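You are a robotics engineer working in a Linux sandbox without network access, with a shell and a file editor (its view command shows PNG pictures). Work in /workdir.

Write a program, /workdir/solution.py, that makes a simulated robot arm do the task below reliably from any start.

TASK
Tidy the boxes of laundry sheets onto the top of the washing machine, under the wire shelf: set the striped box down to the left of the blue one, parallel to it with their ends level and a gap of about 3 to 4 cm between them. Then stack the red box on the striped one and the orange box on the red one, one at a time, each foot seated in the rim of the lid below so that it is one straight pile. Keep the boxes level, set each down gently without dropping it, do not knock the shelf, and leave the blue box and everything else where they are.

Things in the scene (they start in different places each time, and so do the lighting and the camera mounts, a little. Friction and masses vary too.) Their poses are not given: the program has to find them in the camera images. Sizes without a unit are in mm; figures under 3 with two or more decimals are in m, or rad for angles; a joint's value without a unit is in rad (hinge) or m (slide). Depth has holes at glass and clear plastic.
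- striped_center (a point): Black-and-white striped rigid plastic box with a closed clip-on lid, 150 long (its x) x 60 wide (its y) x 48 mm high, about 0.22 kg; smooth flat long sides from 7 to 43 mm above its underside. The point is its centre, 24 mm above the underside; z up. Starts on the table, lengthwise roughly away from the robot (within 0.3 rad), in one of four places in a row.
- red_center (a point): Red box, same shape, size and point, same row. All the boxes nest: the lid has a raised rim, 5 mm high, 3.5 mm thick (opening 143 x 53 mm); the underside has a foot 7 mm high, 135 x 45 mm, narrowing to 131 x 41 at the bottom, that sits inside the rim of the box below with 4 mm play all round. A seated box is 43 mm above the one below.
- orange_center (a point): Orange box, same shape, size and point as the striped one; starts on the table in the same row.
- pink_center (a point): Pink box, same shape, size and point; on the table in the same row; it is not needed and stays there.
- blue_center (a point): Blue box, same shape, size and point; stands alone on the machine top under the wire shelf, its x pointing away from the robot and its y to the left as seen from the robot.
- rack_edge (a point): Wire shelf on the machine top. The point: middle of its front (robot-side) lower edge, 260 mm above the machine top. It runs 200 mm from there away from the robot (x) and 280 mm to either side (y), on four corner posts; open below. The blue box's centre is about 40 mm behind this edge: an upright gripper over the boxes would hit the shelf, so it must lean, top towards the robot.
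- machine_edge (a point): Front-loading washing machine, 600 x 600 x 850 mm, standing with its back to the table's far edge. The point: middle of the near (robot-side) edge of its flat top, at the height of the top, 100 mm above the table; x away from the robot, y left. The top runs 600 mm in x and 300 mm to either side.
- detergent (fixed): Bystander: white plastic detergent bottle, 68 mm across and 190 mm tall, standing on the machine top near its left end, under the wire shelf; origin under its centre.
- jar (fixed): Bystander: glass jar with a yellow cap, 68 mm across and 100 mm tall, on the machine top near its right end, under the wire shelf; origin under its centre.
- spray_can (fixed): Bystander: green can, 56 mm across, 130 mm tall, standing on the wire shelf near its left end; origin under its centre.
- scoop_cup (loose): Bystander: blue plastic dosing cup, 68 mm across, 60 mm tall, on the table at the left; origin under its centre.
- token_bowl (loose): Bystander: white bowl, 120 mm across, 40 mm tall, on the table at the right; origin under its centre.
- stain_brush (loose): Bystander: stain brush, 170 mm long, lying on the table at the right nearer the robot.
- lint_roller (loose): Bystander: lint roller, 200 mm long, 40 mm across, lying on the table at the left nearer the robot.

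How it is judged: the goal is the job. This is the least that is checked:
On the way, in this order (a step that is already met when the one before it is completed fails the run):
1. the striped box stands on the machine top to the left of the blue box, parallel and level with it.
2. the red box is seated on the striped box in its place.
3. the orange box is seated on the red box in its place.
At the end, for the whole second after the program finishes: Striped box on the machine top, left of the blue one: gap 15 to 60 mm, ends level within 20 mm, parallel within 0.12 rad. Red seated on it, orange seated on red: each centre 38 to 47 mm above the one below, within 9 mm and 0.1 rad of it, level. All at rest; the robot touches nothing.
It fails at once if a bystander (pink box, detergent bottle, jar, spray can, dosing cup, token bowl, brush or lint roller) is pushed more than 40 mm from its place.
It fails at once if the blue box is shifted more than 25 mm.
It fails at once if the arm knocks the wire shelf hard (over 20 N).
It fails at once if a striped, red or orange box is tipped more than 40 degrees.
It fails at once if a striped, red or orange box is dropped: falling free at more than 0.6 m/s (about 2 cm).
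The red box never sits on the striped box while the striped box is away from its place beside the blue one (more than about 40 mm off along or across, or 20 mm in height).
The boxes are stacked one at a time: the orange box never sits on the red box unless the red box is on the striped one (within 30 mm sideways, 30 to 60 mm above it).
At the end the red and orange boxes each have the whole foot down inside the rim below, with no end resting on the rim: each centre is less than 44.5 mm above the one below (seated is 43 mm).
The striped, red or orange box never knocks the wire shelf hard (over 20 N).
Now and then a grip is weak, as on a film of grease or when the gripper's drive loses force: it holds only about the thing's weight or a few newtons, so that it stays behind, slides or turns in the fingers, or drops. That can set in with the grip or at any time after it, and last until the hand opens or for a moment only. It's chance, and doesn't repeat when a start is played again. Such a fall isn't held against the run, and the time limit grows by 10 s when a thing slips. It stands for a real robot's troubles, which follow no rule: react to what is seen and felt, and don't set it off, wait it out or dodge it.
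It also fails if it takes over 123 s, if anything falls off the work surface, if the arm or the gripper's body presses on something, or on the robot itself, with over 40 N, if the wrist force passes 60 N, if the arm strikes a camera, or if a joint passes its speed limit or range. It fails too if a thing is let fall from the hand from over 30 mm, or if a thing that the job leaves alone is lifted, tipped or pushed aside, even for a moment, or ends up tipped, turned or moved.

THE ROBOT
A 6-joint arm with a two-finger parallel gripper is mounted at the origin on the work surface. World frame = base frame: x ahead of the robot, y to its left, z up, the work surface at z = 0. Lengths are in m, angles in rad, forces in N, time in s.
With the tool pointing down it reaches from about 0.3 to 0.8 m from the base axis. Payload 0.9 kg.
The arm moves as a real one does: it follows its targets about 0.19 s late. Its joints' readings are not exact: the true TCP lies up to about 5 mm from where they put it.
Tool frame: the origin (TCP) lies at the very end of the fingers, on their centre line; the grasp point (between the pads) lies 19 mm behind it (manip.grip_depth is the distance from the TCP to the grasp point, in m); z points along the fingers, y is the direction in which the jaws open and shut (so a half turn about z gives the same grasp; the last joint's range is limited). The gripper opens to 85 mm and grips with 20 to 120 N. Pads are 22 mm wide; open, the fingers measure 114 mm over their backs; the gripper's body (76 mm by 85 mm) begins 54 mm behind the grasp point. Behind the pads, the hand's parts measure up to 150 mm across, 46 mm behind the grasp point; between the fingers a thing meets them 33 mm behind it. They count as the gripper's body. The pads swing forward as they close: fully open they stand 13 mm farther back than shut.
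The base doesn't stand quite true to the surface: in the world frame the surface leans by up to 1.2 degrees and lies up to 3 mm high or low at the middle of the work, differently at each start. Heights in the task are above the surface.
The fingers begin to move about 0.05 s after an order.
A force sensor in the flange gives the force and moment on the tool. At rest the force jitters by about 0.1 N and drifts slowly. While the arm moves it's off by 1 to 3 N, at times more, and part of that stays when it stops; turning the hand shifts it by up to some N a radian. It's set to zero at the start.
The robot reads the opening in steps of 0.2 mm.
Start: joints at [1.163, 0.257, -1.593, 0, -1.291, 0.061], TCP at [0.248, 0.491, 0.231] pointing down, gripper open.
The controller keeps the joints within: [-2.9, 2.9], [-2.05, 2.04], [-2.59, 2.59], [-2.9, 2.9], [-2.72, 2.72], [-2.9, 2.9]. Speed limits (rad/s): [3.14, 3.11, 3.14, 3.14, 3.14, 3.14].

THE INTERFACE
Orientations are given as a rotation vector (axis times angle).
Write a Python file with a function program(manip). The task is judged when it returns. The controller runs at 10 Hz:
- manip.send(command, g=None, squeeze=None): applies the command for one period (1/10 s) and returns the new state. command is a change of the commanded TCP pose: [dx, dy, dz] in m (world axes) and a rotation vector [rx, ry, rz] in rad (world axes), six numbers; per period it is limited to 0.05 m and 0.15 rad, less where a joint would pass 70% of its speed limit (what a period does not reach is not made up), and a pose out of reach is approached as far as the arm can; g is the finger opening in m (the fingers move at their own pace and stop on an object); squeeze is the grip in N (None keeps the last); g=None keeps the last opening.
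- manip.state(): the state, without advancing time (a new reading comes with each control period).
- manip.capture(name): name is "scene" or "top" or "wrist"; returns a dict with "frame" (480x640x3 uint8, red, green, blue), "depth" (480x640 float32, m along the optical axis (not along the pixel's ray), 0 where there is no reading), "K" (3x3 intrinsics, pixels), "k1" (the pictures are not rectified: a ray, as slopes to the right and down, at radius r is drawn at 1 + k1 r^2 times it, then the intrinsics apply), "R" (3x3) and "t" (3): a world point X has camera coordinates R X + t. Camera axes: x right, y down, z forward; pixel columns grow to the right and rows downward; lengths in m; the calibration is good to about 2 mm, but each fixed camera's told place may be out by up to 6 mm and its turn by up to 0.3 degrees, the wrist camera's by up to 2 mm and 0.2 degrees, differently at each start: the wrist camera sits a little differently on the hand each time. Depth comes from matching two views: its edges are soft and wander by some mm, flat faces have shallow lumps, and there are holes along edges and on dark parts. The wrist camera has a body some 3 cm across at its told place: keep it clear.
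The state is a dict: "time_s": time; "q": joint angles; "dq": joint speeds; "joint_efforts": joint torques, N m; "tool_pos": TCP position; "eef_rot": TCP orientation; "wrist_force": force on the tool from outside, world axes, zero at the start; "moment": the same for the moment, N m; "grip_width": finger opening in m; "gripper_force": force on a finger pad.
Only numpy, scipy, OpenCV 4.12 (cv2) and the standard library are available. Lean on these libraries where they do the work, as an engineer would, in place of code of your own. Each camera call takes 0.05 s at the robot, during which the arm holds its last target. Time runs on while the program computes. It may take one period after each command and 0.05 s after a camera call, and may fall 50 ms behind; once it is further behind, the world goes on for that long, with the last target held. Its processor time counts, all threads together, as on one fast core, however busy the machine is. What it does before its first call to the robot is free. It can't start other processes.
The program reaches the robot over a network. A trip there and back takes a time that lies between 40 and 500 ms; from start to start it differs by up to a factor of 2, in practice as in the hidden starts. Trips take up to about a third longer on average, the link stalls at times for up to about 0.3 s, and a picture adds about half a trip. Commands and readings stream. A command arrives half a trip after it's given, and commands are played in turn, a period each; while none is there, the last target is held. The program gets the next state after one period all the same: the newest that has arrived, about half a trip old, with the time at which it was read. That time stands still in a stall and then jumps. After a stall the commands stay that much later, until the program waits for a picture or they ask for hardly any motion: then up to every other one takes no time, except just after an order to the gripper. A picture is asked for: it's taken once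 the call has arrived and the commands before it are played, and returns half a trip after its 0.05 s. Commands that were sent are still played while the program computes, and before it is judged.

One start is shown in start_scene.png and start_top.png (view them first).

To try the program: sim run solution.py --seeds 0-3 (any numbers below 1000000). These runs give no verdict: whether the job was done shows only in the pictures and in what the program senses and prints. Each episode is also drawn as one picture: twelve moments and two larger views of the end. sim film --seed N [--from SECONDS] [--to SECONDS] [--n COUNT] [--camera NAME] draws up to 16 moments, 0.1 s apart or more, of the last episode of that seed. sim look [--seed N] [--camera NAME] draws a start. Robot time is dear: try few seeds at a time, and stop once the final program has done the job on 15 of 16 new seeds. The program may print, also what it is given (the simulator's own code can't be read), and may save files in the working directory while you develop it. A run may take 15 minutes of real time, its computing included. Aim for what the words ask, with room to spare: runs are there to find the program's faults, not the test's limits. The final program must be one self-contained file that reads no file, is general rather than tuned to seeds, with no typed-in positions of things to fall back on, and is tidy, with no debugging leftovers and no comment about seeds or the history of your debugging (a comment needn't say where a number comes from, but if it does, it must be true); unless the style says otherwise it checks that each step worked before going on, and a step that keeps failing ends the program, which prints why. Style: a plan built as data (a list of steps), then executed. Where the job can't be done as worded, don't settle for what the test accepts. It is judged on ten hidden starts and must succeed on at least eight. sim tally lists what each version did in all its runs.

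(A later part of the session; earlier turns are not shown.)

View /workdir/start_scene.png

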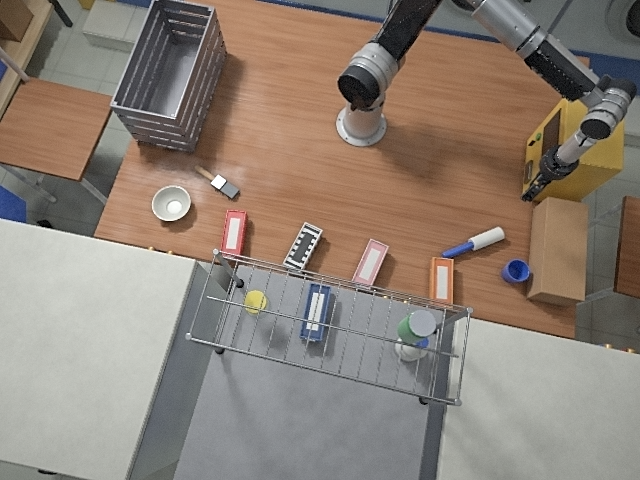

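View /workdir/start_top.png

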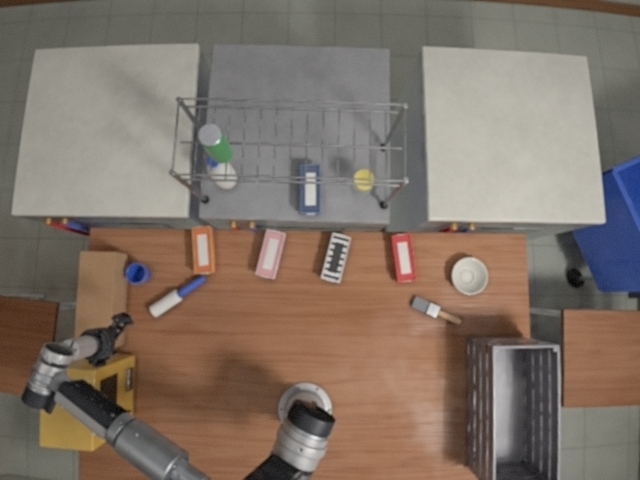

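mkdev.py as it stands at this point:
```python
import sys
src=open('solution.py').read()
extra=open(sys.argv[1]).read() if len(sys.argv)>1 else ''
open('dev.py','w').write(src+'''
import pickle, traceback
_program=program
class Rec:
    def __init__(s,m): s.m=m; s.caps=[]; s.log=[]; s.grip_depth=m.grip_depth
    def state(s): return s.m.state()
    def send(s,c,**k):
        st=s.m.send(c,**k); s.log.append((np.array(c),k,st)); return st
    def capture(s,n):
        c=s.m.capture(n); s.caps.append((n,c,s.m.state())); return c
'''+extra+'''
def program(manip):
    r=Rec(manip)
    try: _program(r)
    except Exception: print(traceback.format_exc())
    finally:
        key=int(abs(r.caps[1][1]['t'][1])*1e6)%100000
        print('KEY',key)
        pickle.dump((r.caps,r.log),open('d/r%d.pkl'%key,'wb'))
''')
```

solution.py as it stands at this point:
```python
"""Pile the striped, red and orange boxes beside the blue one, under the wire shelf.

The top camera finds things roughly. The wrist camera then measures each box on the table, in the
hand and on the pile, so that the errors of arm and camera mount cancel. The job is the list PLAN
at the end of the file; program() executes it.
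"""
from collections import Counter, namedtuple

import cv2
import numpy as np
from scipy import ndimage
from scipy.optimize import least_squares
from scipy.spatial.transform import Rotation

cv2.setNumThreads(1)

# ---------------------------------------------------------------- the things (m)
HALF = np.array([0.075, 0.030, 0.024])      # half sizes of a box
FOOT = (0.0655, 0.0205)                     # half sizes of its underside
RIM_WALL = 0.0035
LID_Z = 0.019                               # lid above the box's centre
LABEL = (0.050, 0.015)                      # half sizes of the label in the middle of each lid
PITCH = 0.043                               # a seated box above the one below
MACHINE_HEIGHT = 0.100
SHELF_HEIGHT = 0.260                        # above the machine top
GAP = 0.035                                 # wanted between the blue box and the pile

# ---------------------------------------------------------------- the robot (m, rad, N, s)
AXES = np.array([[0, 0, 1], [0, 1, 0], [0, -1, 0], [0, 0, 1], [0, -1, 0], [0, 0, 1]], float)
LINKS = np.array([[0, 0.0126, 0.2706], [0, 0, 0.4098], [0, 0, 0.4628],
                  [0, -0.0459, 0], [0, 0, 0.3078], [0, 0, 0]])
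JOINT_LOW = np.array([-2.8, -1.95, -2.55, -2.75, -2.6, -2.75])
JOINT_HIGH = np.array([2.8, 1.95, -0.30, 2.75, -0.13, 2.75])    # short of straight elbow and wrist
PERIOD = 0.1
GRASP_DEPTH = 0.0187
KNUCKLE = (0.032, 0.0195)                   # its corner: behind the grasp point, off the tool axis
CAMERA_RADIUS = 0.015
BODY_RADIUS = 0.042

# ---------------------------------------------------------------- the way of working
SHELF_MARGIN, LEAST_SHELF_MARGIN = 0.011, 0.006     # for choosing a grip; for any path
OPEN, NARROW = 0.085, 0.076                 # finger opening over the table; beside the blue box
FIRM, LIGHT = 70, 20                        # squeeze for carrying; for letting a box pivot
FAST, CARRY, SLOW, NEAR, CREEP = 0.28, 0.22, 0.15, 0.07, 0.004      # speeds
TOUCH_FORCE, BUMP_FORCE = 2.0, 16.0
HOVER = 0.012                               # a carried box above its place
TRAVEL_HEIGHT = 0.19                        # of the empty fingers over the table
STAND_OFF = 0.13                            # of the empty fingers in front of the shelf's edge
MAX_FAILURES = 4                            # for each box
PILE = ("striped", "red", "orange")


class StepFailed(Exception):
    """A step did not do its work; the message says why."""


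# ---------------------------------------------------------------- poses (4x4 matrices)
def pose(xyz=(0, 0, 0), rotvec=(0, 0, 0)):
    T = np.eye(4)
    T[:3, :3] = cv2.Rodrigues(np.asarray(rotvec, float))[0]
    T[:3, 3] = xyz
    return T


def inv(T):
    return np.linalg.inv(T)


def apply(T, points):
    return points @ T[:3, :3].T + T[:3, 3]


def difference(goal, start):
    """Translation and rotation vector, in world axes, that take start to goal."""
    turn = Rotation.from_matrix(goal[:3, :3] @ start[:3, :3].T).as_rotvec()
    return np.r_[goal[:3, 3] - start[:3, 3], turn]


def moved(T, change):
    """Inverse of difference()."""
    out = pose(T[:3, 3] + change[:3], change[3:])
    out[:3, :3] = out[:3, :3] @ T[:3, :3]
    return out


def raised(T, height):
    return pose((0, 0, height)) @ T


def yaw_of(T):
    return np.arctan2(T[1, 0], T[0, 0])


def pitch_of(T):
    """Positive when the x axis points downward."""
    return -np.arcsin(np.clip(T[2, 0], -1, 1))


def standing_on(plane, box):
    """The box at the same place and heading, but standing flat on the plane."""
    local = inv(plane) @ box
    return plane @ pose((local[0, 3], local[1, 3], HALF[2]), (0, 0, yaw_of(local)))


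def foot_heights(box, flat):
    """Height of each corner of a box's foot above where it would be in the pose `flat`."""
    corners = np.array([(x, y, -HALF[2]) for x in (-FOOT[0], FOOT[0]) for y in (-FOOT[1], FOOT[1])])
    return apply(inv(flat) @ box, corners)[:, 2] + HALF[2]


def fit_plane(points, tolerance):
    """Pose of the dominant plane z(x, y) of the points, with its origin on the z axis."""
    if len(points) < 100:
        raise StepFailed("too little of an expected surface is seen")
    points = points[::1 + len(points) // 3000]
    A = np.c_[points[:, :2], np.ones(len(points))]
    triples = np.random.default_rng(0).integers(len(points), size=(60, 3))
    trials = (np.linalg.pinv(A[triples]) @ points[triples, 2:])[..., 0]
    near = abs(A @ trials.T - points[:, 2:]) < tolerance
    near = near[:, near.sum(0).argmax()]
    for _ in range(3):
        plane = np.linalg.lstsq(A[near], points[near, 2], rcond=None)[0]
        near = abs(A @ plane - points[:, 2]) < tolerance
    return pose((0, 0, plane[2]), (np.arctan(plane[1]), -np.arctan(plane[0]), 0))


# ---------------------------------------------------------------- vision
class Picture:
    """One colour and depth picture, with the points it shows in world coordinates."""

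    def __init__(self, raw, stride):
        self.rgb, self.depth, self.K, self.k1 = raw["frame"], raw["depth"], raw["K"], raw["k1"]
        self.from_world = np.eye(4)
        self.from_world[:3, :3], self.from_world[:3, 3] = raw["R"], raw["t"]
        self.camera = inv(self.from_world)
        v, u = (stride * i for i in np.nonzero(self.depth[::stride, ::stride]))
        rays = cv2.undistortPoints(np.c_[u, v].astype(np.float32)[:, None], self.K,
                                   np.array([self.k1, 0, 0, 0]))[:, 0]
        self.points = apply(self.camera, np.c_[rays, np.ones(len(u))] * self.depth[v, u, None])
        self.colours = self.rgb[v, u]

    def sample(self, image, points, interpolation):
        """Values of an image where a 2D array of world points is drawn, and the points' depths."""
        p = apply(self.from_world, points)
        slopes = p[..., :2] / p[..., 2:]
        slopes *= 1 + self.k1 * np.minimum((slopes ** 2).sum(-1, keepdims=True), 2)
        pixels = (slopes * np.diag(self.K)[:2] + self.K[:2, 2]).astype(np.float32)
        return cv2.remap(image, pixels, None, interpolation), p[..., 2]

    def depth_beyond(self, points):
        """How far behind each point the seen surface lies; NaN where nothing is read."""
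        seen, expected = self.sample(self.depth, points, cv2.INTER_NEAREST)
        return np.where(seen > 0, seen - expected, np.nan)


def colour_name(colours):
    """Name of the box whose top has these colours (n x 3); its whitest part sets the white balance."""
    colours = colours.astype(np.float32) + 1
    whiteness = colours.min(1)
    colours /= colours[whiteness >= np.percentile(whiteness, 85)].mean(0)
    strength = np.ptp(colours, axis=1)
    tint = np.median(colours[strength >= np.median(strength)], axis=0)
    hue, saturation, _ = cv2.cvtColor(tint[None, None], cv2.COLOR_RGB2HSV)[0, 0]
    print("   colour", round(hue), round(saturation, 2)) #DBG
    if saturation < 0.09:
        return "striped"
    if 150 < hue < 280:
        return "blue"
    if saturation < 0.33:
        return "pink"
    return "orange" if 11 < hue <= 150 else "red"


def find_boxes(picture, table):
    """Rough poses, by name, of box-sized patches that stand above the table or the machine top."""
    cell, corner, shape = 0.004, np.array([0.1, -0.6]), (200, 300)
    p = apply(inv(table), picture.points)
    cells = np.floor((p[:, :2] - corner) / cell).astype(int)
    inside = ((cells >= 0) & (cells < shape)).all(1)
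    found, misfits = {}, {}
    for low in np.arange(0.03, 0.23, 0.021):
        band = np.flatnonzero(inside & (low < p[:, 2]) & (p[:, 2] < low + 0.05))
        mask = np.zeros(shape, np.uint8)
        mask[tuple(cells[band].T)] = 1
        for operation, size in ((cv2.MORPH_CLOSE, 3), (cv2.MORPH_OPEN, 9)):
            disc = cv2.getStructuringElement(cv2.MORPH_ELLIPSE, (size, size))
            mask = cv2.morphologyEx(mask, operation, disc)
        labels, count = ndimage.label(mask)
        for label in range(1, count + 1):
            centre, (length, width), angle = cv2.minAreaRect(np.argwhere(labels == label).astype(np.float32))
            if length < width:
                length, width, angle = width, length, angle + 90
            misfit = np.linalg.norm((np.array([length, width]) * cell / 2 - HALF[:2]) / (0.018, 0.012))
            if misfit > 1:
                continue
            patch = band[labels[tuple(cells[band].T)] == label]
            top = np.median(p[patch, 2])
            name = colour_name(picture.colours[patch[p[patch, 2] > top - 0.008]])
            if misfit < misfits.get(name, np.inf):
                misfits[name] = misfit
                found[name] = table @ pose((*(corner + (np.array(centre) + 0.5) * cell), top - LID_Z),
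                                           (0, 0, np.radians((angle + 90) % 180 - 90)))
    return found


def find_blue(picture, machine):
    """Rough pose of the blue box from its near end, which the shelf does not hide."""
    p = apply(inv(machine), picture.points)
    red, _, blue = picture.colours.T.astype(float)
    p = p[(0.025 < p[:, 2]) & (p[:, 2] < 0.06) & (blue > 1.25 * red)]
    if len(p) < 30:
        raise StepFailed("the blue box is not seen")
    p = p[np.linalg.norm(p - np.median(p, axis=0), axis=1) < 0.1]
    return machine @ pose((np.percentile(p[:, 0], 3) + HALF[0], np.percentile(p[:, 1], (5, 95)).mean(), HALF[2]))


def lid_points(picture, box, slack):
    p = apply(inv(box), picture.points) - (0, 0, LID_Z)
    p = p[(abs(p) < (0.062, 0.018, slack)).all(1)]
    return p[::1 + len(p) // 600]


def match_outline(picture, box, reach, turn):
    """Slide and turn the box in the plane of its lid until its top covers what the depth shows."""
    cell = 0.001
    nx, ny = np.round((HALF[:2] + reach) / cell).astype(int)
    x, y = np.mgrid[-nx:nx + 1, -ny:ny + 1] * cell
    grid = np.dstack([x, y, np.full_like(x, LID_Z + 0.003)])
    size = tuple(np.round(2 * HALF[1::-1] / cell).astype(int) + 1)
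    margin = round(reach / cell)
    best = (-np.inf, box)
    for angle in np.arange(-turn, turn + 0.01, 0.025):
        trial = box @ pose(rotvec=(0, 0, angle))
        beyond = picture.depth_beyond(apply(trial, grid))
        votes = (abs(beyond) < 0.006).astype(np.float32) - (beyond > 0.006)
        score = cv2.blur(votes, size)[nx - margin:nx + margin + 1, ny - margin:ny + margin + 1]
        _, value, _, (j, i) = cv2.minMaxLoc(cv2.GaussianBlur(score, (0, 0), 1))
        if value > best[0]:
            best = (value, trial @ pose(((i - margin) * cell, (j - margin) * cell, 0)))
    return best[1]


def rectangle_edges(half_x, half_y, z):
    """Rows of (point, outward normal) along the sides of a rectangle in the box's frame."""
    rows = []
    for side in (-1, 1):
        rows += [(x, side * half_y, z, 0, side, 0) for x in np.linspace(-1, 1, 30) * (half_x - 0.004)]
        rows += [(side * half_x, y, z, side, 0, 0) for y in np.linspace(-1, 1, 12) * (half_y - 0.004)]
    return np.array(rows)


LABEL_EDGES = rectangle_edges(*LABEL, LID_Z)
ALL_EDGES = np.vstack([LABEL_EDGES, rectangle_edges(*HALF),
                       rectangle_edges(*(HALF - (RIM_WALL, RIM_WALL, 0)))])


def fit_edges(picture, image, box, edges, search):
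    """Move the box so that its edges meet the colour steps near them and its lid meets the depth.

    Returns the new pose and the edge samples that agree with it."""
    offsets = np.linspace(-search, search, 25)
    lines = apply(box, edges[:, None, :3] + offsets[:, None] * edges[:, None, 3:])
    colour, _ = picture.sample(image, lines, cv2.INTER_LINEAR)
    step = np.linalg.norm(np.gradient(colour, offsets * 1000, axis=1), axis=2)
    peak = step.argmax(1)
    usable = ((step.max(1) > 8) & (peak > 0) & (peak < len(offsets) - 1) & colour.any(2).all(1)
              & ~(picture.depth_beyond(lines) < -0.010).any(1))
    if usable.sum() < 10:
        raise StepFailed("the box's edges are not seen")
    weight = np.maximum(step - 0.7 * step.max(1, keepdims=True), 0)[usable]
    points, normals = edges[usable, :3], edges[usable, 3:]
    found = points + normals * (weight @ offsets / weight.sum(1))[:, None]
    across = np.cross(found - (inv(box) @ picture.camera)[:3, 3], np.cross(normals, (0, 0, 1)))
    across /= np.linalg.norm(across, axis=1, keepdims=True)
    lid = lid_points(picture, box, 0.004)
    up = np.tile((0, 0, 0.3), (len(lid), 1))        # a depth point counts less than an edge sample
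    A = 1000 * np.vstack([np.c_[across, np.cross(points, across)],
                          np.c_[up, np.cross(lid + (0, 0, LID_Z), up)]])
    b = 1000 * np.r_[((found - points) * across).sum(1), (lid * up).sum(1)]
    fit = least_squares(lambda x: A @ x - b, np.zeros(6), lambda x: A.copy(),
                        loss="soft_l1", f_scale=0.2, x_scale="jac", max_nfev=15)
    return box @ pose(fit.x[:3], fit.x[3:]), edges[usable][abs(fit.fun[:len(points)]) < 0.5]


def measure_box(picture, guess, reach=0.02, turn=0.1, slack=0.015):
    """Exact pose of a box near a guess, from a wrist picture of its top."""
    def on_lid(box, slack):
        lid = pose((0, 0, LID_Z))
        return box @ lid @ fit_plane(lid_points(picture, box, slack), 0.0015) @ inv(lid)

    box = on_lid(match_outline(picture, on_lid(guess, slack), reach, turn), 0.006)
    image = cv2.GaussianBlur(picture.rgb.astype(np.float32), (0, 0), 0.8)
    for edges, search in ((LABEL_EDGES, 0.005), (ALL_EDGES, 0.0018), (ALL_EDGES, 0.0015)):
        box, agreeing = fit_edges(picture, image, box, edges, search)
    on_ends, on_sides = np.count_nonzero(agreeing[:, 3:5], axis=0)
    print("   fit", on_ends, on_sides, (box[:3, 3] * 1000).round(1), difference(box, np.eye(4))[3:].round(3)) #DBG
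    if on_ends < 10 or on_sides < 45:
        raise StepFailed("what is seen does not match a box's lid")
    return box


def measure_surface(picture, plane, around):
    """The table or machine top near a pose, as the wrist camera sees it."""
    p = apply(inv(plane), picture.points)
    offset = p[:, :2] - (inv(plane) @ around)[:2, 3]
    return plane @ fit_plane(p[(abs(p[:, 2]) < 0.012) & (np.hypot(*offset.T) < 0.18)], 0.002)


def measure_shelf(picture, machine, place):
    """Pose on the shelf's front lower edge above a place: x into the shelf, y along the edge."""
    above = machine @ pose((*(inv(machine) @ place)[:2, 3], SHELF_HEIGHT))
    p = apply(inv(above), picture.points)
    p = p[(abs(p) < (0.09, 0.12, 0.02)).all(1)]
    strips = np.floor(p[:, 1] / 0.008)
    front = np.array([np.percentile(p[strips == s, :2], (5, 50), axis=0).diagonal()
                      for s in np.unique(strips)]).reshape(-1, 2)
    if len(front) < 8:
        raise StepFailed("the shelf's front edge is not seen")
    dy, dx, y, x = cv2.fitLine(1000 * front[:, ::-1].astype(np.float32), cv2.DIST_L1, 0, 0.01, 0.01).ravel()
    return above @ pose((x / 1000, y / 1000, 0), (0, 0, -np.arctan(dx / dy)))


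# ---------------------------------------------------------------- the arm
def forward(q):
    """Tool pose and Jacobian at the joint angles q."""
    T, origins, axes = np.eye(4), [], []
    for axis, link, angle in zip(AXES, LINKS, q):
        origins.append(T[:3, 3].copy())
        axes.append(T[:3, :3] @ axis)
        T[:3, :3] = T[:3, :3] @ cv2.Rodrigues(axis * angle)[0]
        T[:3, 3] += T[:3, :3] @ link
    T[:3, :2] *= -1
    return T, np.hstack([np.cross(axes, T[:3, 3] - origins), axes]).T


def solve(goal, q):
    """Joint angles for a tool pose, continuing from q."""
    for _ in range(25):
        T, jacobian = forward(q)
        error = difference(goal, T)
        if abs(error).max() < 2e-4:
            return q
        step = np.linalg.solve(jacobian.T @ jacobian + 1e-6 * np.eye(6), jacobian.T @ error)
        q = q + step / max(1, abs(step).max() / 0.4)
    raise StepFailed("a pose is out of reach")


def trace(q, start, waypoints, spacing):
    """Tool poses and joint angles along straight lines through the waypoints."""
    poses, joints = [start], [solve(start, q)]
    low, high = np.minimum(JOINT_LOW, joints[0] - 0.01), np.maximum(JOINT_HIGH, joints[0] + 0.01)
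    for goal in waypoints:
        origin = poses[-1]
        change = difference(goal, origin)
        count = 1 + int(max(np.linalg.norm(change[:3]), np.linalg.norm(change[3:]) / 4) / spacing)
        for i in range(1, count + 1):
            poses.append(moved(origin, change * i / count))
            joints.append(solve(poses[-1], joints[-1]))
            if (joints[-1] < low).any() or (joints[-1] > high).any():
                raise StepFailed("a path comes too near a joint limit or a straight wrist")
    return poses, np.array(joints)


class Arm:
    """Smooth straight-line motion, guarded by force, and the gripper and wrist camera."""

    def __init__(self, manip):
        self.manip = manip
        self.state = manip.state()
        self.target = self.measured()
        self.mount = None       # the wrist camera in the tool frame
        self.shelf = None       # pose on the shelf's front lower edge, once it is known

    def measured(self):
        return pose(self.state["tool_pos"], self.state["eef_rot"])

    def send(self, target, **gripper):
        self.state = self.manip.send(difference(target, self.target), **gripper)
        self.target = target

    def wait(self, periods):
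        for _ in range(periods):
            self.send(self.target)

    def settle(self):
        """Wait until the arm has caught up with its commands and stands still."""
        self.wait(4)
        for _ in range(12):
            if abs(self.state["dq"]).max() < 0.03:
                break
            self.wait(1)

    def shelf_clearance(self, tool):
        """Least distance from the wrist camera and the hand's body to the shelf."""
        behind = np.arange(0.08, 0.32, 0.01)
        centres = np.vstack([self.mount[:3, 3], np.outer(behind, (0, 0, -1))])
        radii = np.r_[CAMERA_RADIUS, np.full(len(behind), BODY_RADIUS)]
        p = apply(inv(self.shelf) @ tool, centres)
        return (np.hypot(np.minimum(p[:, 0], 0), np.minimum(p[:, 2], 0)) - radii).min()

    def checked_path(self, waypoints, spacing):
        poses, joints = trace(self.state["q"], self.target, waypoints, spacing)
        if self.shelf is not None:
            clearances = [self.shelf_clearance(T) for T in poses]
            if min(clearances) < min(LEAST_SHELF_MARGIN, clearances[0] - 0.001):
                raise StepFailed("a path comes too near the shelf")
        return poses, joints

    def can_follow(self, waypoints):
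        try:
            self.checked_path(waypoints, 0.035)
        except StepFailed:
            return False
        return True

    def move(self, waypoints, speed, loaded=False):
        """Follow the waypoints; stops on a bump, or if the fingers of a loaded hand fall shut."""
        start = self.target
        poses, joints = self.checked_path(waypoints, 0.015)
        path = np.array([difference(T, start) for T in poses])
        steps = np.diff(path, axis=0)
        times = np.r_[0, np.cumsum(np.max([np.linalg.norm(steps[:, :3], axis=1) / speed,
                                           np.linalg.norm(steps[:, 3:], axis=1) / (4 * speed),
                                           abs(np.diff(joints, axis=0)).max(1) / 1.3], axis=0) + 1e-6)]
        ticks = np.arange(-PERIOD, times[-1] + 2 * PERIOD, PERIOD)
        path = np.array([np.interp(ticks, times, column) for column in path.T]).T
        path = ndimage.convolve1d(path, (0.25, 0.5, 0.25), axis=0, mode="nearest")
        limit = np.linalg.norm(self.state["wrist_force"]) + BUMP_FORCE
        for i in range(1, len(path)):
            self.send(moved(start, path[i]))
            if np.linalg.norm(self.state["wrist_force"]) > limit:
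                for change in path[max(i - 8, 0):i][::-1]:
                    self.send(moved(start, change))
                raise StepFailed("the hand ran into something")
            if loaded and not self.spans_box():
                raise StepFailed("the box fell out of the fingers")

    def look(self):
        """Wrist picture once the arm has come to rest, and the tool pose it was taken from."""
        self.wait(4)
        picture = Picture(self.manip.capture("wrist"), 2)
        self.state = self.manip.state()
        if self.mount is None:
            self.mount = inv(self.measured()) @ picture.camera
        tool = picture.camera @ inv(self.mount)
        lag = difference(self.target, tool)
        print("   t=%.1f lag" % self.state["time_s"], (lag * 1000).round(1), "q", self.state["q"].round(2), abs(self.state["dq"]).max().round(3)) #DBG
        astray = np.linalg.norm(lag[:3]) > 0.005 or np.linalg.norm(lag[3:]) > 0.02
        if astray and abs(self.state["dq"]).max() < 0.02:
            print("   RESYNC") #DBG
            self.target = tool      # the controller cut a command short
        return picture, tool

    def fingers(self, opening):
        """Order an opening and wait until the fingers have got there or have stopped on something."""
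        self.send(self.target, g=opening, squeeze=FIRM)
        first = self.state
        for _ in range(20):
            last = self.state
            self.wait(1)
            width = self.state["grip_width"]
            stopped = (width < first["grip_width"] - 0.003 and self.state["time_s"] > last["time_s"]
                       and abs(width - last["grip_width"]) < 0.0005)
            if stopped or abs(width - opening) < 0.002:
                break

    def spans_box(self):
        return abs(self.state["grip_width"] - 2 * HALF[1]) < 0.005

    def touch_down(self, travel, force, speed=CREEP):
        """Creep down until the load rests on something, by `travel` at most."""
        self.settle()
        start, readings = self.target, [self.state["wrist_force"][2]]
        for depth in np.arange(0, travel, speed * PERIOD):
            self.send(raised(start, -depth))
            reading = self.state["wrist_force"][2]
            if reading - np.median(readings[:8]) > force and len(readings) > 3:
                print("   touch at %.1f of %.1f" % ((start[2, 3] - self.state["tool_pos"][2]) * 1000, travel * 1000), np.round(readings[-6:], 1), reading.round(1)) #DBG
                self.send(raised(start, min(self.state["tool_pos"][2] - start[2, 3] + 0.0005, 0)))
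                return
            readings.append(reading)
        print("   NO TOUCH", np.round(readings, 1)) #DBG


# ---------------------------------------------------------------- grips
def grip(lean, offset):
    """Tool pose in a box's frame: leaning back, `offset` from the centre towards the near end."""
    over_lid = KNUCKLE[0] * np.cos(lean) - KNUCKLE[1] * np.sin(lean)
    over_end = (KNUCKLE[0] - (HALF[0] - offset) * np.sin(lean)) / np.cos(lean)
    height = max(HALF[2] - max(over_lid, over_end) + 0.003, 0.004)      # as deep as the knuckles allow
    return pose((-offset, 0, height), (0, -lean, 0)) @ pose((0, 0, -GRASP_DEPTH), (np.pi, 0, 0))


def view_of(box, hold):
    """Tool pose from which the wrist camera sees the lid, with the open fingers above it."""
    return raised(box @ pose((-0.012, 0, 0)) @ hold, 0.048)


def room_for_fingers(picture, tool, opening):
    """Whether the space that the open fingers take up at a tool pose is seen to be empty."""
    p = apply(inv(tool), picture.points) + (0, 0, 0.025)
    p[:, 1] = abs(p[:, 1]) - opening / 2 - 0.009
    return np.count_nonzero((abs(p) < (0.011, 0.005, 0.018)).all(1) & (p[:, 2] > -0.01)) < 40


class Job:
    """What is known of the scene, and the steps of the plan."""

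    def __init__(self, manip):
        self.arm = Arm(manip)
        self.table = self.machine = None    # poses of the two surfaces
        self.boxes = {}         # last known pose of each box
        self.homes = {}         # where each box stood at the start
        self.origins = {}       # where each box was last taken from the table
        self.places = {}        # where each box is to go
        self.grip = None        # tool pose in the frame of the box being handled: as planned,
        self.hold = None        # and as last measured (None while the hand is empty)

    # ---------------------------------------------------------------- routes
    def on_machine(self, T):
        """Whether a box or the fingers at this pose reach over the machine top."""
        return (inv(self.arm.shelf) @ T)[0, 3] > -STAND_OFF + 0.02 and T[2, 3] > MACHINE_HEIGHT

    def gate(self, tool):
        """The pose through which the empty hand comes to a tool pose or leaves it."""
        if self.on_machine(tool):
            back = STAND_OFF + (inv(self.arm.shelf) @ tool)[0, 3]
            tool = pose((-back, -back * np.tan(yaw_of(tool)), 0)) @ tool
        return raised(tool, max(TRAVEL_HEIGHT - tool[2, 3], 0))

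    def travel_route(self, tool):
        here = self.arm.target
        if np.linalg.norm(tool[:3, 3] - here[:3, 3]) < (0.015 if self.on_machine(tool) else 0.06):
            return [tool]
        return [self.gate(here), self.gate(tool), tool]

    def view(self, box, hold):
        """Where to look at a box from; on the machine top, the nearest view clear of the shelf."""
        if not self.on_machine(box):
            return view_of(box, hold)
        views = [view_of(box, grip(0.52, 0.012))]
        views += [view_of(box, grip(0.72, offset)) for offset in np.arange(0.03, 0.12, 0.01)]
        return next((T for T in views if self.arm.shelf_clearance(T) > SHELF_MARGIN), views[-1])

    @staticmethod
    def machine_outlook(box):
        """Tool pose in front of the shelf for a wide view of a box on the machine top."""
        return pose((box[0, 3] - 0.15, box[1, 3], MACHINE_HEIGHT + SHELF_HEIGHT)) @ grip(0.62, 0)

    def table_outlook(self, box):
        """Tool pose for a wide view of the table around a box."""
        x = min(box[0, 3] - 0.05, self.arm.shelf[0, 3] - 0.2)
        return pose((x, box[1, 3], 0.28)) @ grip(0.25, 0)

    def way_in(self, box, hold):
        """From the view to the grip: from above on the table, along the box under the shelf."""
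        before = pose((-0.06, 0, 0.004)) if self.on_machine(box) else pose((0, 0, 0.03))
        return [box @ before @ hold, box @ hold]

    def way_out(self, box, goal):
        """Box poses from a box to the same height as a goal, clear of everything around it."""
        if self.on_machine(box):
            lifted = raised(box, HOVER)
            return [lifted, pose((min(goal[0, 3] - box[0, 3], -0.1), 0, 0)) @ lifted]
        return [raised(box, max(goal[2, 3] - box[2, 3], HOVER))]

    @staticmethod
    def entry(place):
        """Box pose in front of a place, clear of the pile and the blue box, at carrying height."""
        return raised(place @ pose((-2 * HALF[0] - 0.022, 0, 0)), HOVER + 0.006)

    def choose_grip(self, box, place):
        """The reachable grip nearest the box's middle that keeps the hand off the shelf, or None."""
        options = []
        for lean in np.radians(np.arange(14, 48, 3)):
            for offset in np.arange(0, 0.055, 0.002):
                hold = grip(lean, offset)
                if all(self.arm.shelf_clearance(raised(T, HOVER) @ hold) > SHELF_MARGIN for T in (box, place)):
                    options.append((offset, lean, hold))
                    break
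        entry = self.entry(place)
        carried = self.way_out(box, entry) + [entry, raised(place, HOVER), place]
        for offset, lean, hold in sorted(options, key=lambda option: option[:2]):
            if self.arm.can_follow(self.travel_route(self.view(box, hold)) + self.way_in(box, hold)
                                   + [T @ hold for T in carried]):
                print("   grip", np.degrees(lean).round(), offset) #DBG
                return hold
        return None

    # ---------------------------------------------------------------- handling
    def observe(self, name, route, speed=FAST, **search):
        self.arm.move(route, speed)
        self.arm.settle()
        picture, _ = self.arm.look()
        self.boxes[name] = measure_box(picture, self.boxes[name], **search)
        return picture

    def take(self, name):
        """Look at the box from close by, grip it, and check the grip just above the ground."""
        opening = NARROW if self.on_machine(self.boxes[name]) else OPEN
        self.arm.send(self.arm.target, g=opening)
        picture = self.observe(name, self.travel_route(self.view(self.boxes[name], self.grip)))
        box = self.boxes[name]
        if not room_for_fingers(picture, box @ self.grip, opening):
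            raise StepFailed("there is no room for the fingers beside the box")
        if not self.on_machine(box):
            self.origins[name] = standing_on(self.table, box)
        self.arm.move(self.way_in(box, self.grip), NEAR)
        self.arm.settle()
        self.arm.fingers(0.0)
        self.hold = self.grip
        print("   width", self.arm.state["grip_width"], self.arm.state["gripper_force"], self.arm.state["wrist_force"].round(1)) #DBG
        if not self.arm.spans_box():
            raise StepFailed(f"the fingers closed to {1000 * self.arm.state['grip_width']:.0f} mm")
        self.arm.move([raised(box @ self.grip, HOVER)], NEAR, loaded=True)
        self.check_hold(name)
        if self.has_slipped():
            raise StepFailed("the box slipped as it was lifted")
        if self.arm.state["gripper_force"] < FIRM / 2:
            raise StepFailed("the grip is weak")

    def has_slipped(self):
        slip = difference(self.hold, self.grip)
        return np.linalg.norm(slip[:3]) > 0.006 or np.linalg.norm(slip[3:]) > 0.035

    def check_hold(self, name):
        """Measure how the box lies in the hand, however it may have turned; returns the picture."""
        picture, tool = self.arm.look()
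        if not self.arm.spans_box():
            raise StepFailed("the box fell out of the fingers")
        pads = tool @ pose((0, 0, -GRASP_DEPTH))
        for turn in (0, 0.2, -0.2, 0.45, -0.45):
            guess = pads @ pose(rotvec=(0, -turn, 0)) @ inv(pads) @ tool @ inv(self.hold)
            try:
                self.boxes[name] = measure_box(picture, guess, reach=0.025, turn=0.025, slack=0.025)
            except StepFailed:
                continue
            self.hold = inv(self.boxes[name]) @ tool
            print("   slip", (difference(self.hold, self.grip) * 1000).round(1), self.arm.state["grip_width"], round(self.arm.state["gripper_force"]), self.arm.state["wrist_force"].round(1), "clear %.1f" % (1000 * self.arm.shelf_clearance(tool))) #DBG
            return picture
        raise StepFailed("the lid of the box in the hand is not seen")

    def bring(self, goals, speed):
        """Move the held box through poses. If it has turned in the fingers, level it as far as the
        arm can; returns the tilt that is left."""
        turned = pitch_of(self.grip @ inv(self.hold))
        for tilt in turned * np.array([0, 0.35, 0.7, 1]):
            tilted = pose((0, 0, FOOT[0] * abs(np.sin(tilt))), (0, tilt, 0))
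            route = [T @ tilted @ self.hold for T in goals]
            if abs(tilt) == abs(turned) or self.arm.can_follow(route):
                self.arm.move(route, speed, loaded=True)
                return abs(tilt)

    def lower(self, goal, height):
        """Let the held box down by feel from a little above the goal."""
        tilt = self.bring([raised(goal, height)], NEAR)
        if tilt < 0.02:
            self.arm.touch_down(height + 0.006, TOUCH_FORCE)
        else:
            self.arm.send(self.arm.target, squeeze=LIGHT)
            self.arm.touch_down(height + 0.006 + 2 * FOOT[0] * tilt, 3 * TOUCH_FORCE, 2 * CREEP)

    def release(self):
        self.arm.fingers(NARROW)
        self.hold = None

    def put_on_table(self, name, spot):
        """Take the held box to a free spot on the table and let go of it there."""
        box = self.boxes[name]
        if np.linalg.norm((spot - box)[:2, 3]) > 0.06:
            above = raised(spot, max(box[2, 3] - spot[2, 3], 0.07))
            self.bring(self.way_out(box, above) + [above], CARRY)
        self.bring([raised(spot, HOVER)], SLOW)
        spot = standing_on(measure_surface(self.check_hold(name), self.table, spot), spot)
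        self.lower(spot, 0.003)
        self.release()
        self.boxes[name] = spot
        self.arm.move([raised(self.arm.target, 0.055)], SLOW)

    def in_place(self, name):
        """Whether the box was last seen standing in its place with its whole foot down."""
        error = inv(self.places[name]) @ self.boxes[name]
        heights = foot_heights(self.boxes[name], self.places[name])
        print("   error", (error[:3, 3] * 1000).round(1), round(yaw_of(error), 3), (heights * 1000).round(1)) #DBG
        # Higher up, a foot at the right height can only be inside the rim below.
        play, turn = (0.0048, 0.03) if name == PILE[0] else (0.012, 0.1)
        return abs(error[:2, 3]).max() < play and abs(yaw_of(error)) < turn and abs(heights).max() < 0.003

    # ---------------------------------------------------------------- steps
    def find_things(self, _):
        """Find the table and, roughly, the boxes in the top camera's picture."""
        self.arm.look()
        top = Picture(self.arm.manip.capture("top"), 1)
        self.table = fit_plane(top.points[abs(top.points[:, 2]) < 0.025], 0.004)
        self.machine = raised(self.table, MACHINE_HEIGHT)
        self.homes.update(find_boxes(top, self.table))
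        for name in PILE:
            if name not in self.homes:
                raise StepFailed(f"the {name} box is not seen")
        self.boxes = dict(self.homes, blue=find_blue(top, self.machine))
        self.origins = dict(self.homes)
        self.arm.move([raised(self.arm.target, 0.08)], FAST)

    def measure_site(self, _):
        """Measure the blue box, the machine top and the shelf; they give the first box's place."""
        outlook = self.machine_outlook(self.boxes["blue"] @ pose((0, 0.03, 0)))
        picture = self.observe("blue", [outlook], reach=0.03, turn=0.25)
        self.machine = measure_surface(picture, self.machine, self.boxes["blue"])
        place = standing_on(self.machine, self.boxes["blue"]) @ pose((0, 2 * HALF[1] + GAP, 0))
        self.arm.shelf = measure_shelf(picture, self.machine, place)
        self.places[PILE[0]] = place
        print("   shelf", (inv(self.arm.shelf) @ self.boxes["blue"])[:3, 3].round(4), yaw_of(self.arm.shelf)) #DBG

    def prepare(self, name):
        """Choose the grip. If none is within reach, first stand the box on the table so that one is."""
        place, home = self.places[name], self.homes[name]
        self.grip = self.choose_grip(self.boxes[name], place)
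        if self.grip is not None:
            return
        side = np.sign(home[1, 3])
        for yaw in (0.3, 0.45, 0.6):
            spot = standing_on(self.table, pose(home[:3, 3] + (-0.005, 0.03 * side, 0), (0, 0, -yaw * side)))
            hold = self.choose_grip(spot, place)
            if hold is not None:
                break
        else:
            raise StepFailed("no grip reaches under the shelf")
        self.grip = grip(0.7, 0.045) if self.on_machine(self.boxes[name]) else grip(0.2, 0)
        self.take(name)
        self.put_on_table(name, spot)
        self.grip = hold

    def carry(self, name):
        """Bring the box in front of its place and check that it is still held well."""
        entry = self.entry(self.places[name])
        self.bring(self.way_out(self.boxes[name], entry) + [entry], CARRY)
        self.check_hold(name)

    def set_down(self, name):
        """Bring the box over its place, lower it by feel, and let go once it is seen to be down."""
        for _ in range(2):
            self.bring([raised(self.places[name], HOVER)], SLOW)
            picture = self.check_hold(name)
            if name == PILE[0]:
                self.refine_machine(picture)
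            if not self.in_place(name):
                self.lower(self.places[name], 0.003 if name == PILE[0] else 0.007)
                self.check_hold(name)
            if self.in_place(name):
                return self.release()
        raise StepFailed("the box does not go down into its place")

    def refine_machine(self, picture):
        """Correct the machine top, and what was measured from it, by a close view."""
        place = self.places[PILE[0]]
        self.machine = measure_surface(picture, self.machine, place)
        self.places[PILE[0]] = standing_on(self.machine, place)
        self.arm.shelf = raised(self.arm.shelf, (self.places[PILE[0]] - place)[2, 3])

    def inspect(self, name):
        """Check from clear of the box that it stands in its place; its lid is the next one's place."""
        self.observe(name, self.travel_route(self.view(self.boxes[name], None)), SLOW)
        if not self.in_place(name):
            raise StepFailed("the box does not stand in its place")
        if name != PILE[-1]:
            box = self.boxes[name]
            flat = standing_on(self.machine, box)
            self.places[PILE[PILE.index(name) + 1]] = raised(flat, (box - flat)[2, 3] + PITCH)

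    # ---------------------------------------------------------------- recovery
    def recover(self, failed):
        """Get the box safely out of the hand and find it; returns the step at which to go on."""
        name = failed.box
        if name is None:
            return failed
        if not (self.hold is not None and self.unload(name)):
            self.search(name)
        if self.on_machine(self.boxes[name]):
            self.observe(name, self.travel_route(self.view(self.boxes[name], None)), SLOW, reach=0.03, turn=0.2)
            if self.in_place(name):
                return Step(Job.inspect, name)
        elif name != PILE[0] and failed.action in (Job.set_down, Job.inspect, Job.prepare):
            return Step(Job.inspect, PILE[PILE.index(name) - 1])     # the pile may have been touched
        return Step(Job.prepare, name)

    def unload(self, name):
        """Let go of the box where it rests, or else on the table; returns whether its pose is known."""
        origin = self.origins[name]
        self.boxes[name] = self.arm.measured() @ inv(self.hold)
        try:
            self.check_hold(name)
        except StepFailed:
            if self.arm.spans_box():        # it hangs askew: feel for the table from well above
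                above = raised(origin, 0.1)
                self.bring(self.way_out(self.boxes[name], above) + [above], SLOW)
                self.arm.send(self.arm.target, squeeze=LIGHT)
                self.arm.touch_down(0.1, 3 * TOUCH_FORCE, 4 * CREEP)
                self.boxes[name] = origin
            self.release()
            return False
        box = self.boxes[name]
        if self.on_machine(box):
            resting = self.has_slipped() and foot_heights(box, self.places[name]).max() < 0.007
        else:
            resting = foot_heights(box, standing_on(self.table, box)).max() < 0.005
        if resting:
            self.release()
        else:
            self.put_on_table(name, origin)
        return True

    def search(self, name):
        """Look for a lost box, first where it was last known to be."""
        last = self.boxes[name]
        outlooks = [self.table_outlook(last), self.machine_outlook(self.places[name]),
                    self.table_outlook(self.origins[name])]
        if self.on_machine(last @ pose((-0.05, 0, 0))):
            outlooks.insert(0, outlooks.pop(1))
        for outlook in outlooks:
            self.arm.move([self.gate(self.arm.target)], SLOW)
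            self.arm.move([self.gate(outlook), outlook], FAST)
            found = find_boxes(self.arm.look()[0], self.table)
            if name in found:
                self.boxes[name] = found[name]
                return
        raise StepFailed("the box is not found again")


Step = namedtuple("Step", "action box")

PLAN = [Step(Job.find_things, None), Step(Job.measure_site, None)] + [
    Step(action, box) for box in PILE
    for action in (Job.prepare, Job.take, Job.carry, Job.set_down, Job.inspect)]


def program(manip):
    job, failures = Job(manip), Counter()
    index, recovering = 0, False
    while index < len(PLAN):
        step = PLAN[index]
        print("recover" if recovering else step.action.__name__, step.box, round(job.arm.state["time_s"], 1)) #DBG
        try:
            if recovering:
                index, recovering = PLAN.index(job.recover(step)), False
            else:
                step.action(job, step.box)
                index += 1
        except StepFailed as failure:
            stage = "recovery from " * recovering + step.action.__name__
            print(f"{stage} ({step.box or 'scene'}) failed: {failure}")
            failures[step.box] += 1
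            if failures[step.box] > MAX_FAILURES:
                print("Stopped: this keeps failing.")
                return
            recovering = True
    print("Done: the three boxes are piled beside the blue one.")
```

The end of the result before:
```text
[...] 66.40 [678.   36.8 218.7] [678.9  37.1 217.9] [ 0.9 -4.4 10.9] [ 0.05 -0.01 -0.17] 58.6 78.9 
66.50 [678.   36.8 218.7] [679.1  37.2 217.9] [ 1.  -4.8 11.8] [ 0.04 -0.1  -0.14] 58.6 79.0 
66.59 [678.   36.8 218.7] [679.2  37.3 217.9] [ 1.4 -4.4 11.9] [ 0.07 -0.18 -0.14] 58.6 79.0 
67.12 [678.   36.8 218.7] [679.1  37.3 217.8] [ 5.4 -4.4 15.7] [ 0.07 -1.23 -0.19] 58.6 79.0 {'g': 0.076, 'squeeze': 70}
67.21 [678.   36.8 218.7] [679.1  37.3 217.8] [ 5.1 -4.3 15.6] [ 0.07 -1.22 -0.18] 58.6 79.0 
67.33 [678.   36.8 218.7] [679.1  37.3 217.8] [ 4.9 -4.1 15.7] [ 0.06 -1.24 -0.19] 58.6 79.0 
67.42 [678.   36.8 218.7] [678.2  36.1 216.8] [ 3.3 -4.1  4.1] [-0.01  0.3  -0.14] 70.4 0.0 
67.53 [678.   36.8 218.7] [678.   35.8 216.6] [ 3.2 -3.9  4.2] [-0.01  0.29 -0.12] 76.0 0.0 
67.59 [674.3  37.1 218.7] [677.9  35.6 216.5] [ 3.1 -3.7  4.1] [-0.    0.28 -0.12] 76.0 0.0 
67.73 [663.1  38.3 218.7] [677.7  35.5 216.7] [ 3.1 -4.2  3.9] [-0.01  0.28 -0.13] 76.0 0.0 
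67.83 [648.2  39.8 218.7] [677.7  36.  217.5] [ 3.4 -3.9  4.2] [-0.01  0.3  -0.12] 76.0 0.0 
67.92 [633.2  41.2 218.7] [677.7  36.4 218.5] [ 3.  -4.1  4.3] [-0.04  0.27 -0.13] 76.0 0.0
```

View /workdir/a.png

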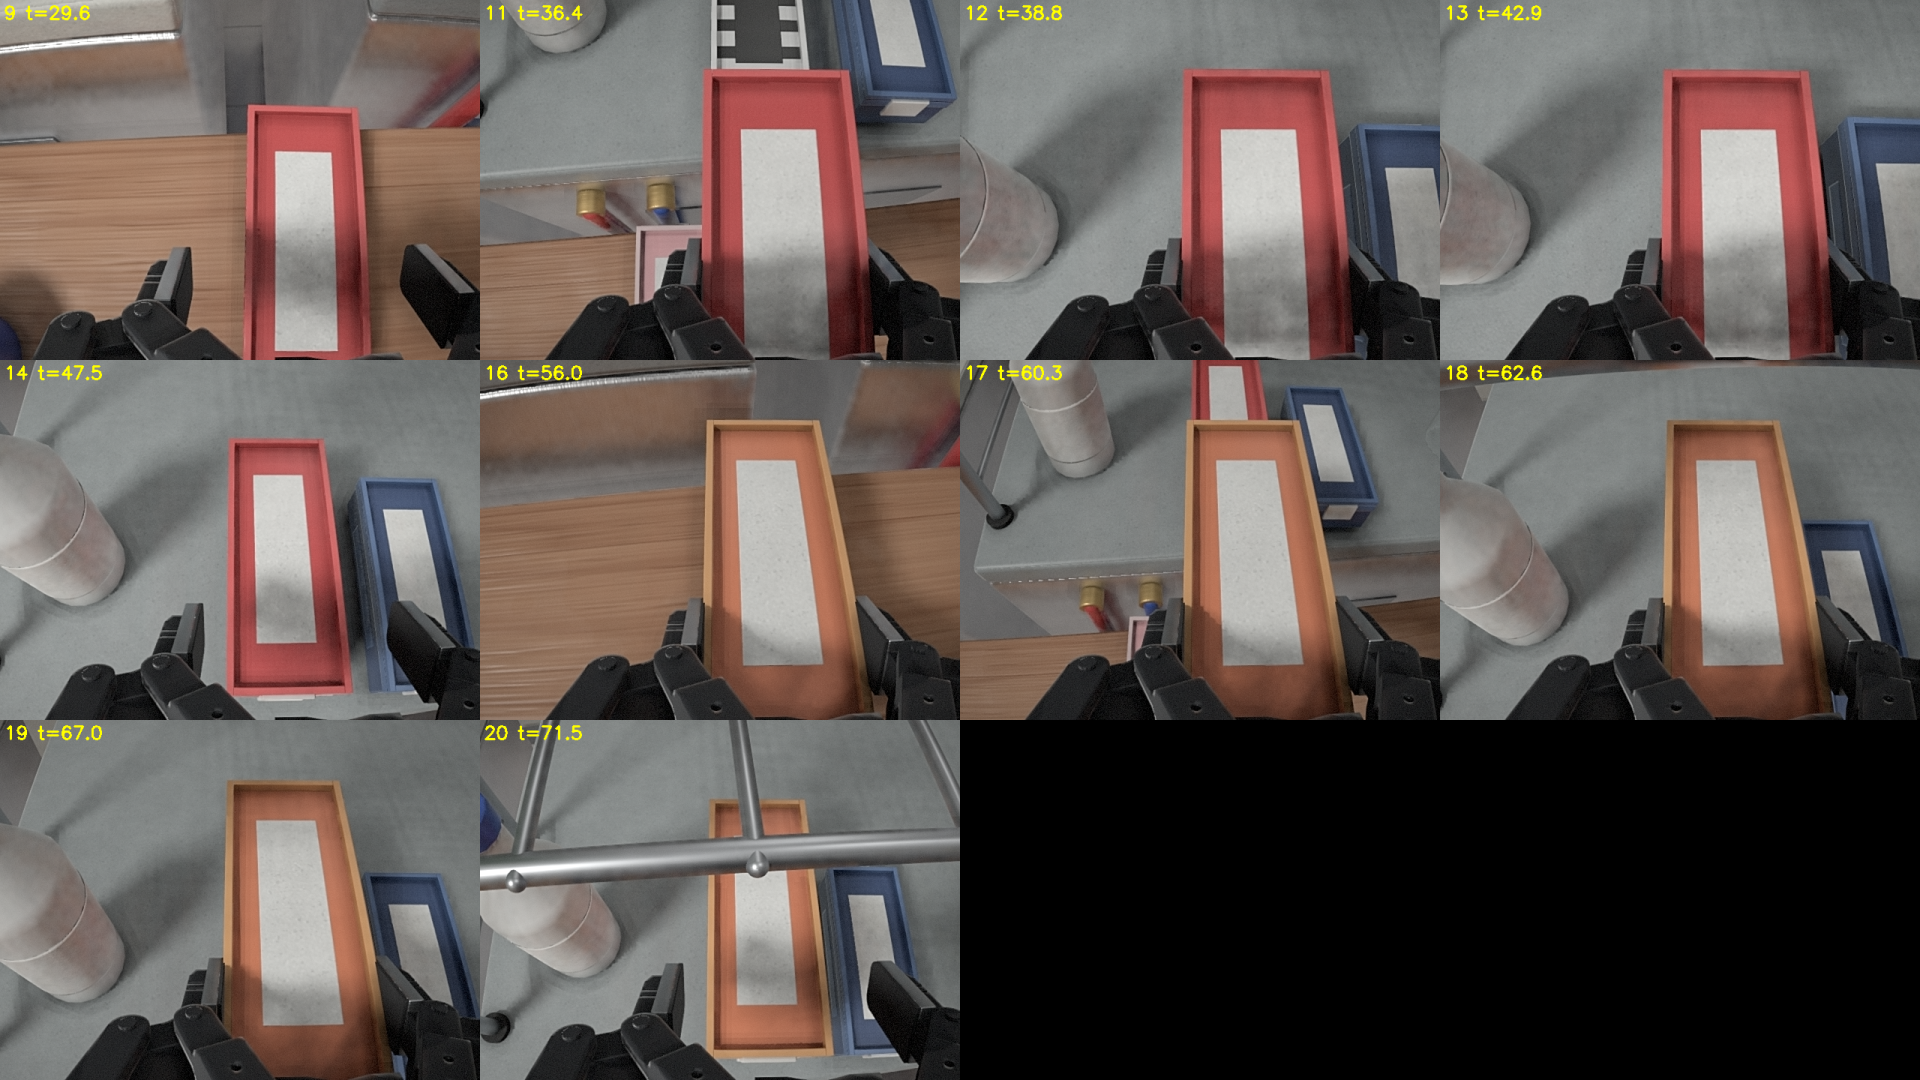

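```bash
cd /workdir; cat > e.py <<'E'
s=open('solution.py').read()
def rep(a,b):
    global s
    assert s.count(a)==1,(a,s.count(a)); s=s.replace(a,b)
def between(a,b,new):
    global s
    i=s.index(a);j=s.index(b,i) if b else len(s); s=s[:i]+new+s[j:]
def save(): open('solution.py','w').write(s)
E
python3 - <<'E'
import e
from e import rep,between,save
between('    def travel_route(','    def view(','''    def travel_route(self, tool):
        """Waypoints for the empty hand: a short way if it is near already, else through the gates."""
        here = self.arm.target
        if np.linalg.norm((tool - here)[:2, 3]) < 0.06 and abs((tool - here)[2, 3]) < 0.08:
            drawn_back = pose((-0.06, -0.06 * np.tan(yaw_of(here)), 0.004)) @ here
            for route in ([tool], [drawn_back, tool]):
                if self.arm.can_follow(route):
                    return route
        return [self.gate(here), self.gate(tool), tool]

''')
rep('''        self.arm.settle()
        picture, _ = self.arm.look()
''','''        self.arm.wait(2)
        picture, _ = self.arm.look()
''')
rep('''        self.wait(4)
        for _ in range(12):
            if abs(self.state["dq"]).max() < 0.03:''','''        self.wait(4)
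        for _ in range(12):
            if abs(self.state["dq"]).max() < 0.04:''')
save()
E
python3 mkdev.py
cat > run.sh <<'E'
sim run ${2:-dev.py} --seeds $1 > log_$1.txt 2>&1
grep -E '^seed|peaks|failed|Done|Stopped|KEY|Error|error:|File|RESYNC|NO TOUCH|recover|grip |line' log_$1.txt | grep -v drawn | cut -c1-170
E
bash run.sh 2-7
```

```text
seed 2: ran (58.92 s, 0.99 s of it while the program computed)
  peaks (forces smoothed over 0.04 s; joint_speed as a share of its limit): {'wrist_N': 11.21, 'joint_speed': 0.41}
       grip 26.0 0.0
       grip 26.0 0.018000000000000002
       grip 47.0 0.032
    Done: the three boxes are piled beside the blue one.
    KEY 56347
seed 3: ran (74.38 s, 1.06 s of it while the program computed)
  peaks (forces smoothed over 0.04 s; joint_speed as a share of its limit): {'wrist_N': 16.13, 'joint_speed': 0.41}
       grip 23.0 0.002
       grip 32.0 0.0
       grip 47.0 0.024
    take (orange) failed: the box slipped as it was lifted
    recover orange 48.5
       grip 47.0 0.024
    Done: the three boxes are piled beside the blue one.
    KEY 28478
seed 4: stopped at 107.24 s: the program stopped with an error, or used up its computing time (107.24 s, 0.96 s of it while the program computed)
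  peaks (forces smoothed over 0.04 s; joint_speed as a share of its limit): {'wrist_N': 16.83, 'joint_speed': 0.41}
       grip 23.0 0.0
       grip 29.0 0.0
       grip 47.0 0.018000000000000002
    take (orange) failed: the box slipped as it was lifted
    recover orange 52.0
       grip 47.0 0.018000000000000002
    inspect (orange) failed: the box does not stand in its place
    recover orange 72.6
    recovery from inspect (orange) failed: what is seen does not match a box's lid
    recover orange 78.4
       grip 47.0 0.018000000000000002
      File "/workdir/dev.py", line 879, in program
    OSError: [Errno 27] File too large
    inspect (orange) failed: the box does not stand in its place
    recover orange 101.4
    recovery from inspect (orange) failed: what is seen does not match a box's lid
    Stopped: this keeps failing.
    KEY 56992
seed 5: ran (69.43 s, 0.84 s of it while the program computed)
  peaks (forces smoothed over 0.04 s; joint_speed as a share of its limit): {'wrist_N': 22.65, 'joint_speed': 0.4}
       grip 26.0 0.0
       grip 26.0 0.014
       grip 47.0 0.026000000000000002
    Done: the three boxes are piled beside the blue one.
    KEY 42103
seed 6: ran (58.73 s, 0.64 s of it while the program computed)
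  peaks (forces smoothed over 0.04 s; joint_speed as a share of its limit): {'wrist_N': 10.27, 'joint_speed': 0.41}
       grip 26.0 0.0
       grip 26.0 0.01
       grip 47.0 0.018000000000000002
    Done: the three boxes are piled beside the blue one.
    KEY 54513
seed 7: ran (75.17 s, 1.07 s of it while the program computed)
  peaks (forces smoothed over 0.04 s; joint_speed as a share of its limit): {'wrist_N': 12.67, 'joint_speed': 0.41}
       grip 26.0 0.0
       grip 32.0 0.004
    take (red) failed: a path comes too near a joint limit or a straight wrist
    recover red 26.0
       grip 26.0 0.022
    take (red) failed: the box slipped as it was lifted
    recover red 34.5
       grip 29.0 0.014
       grip 47.0 0.034
    Done: the three boxes are piled beside the blue one.
    KEY 49497
```

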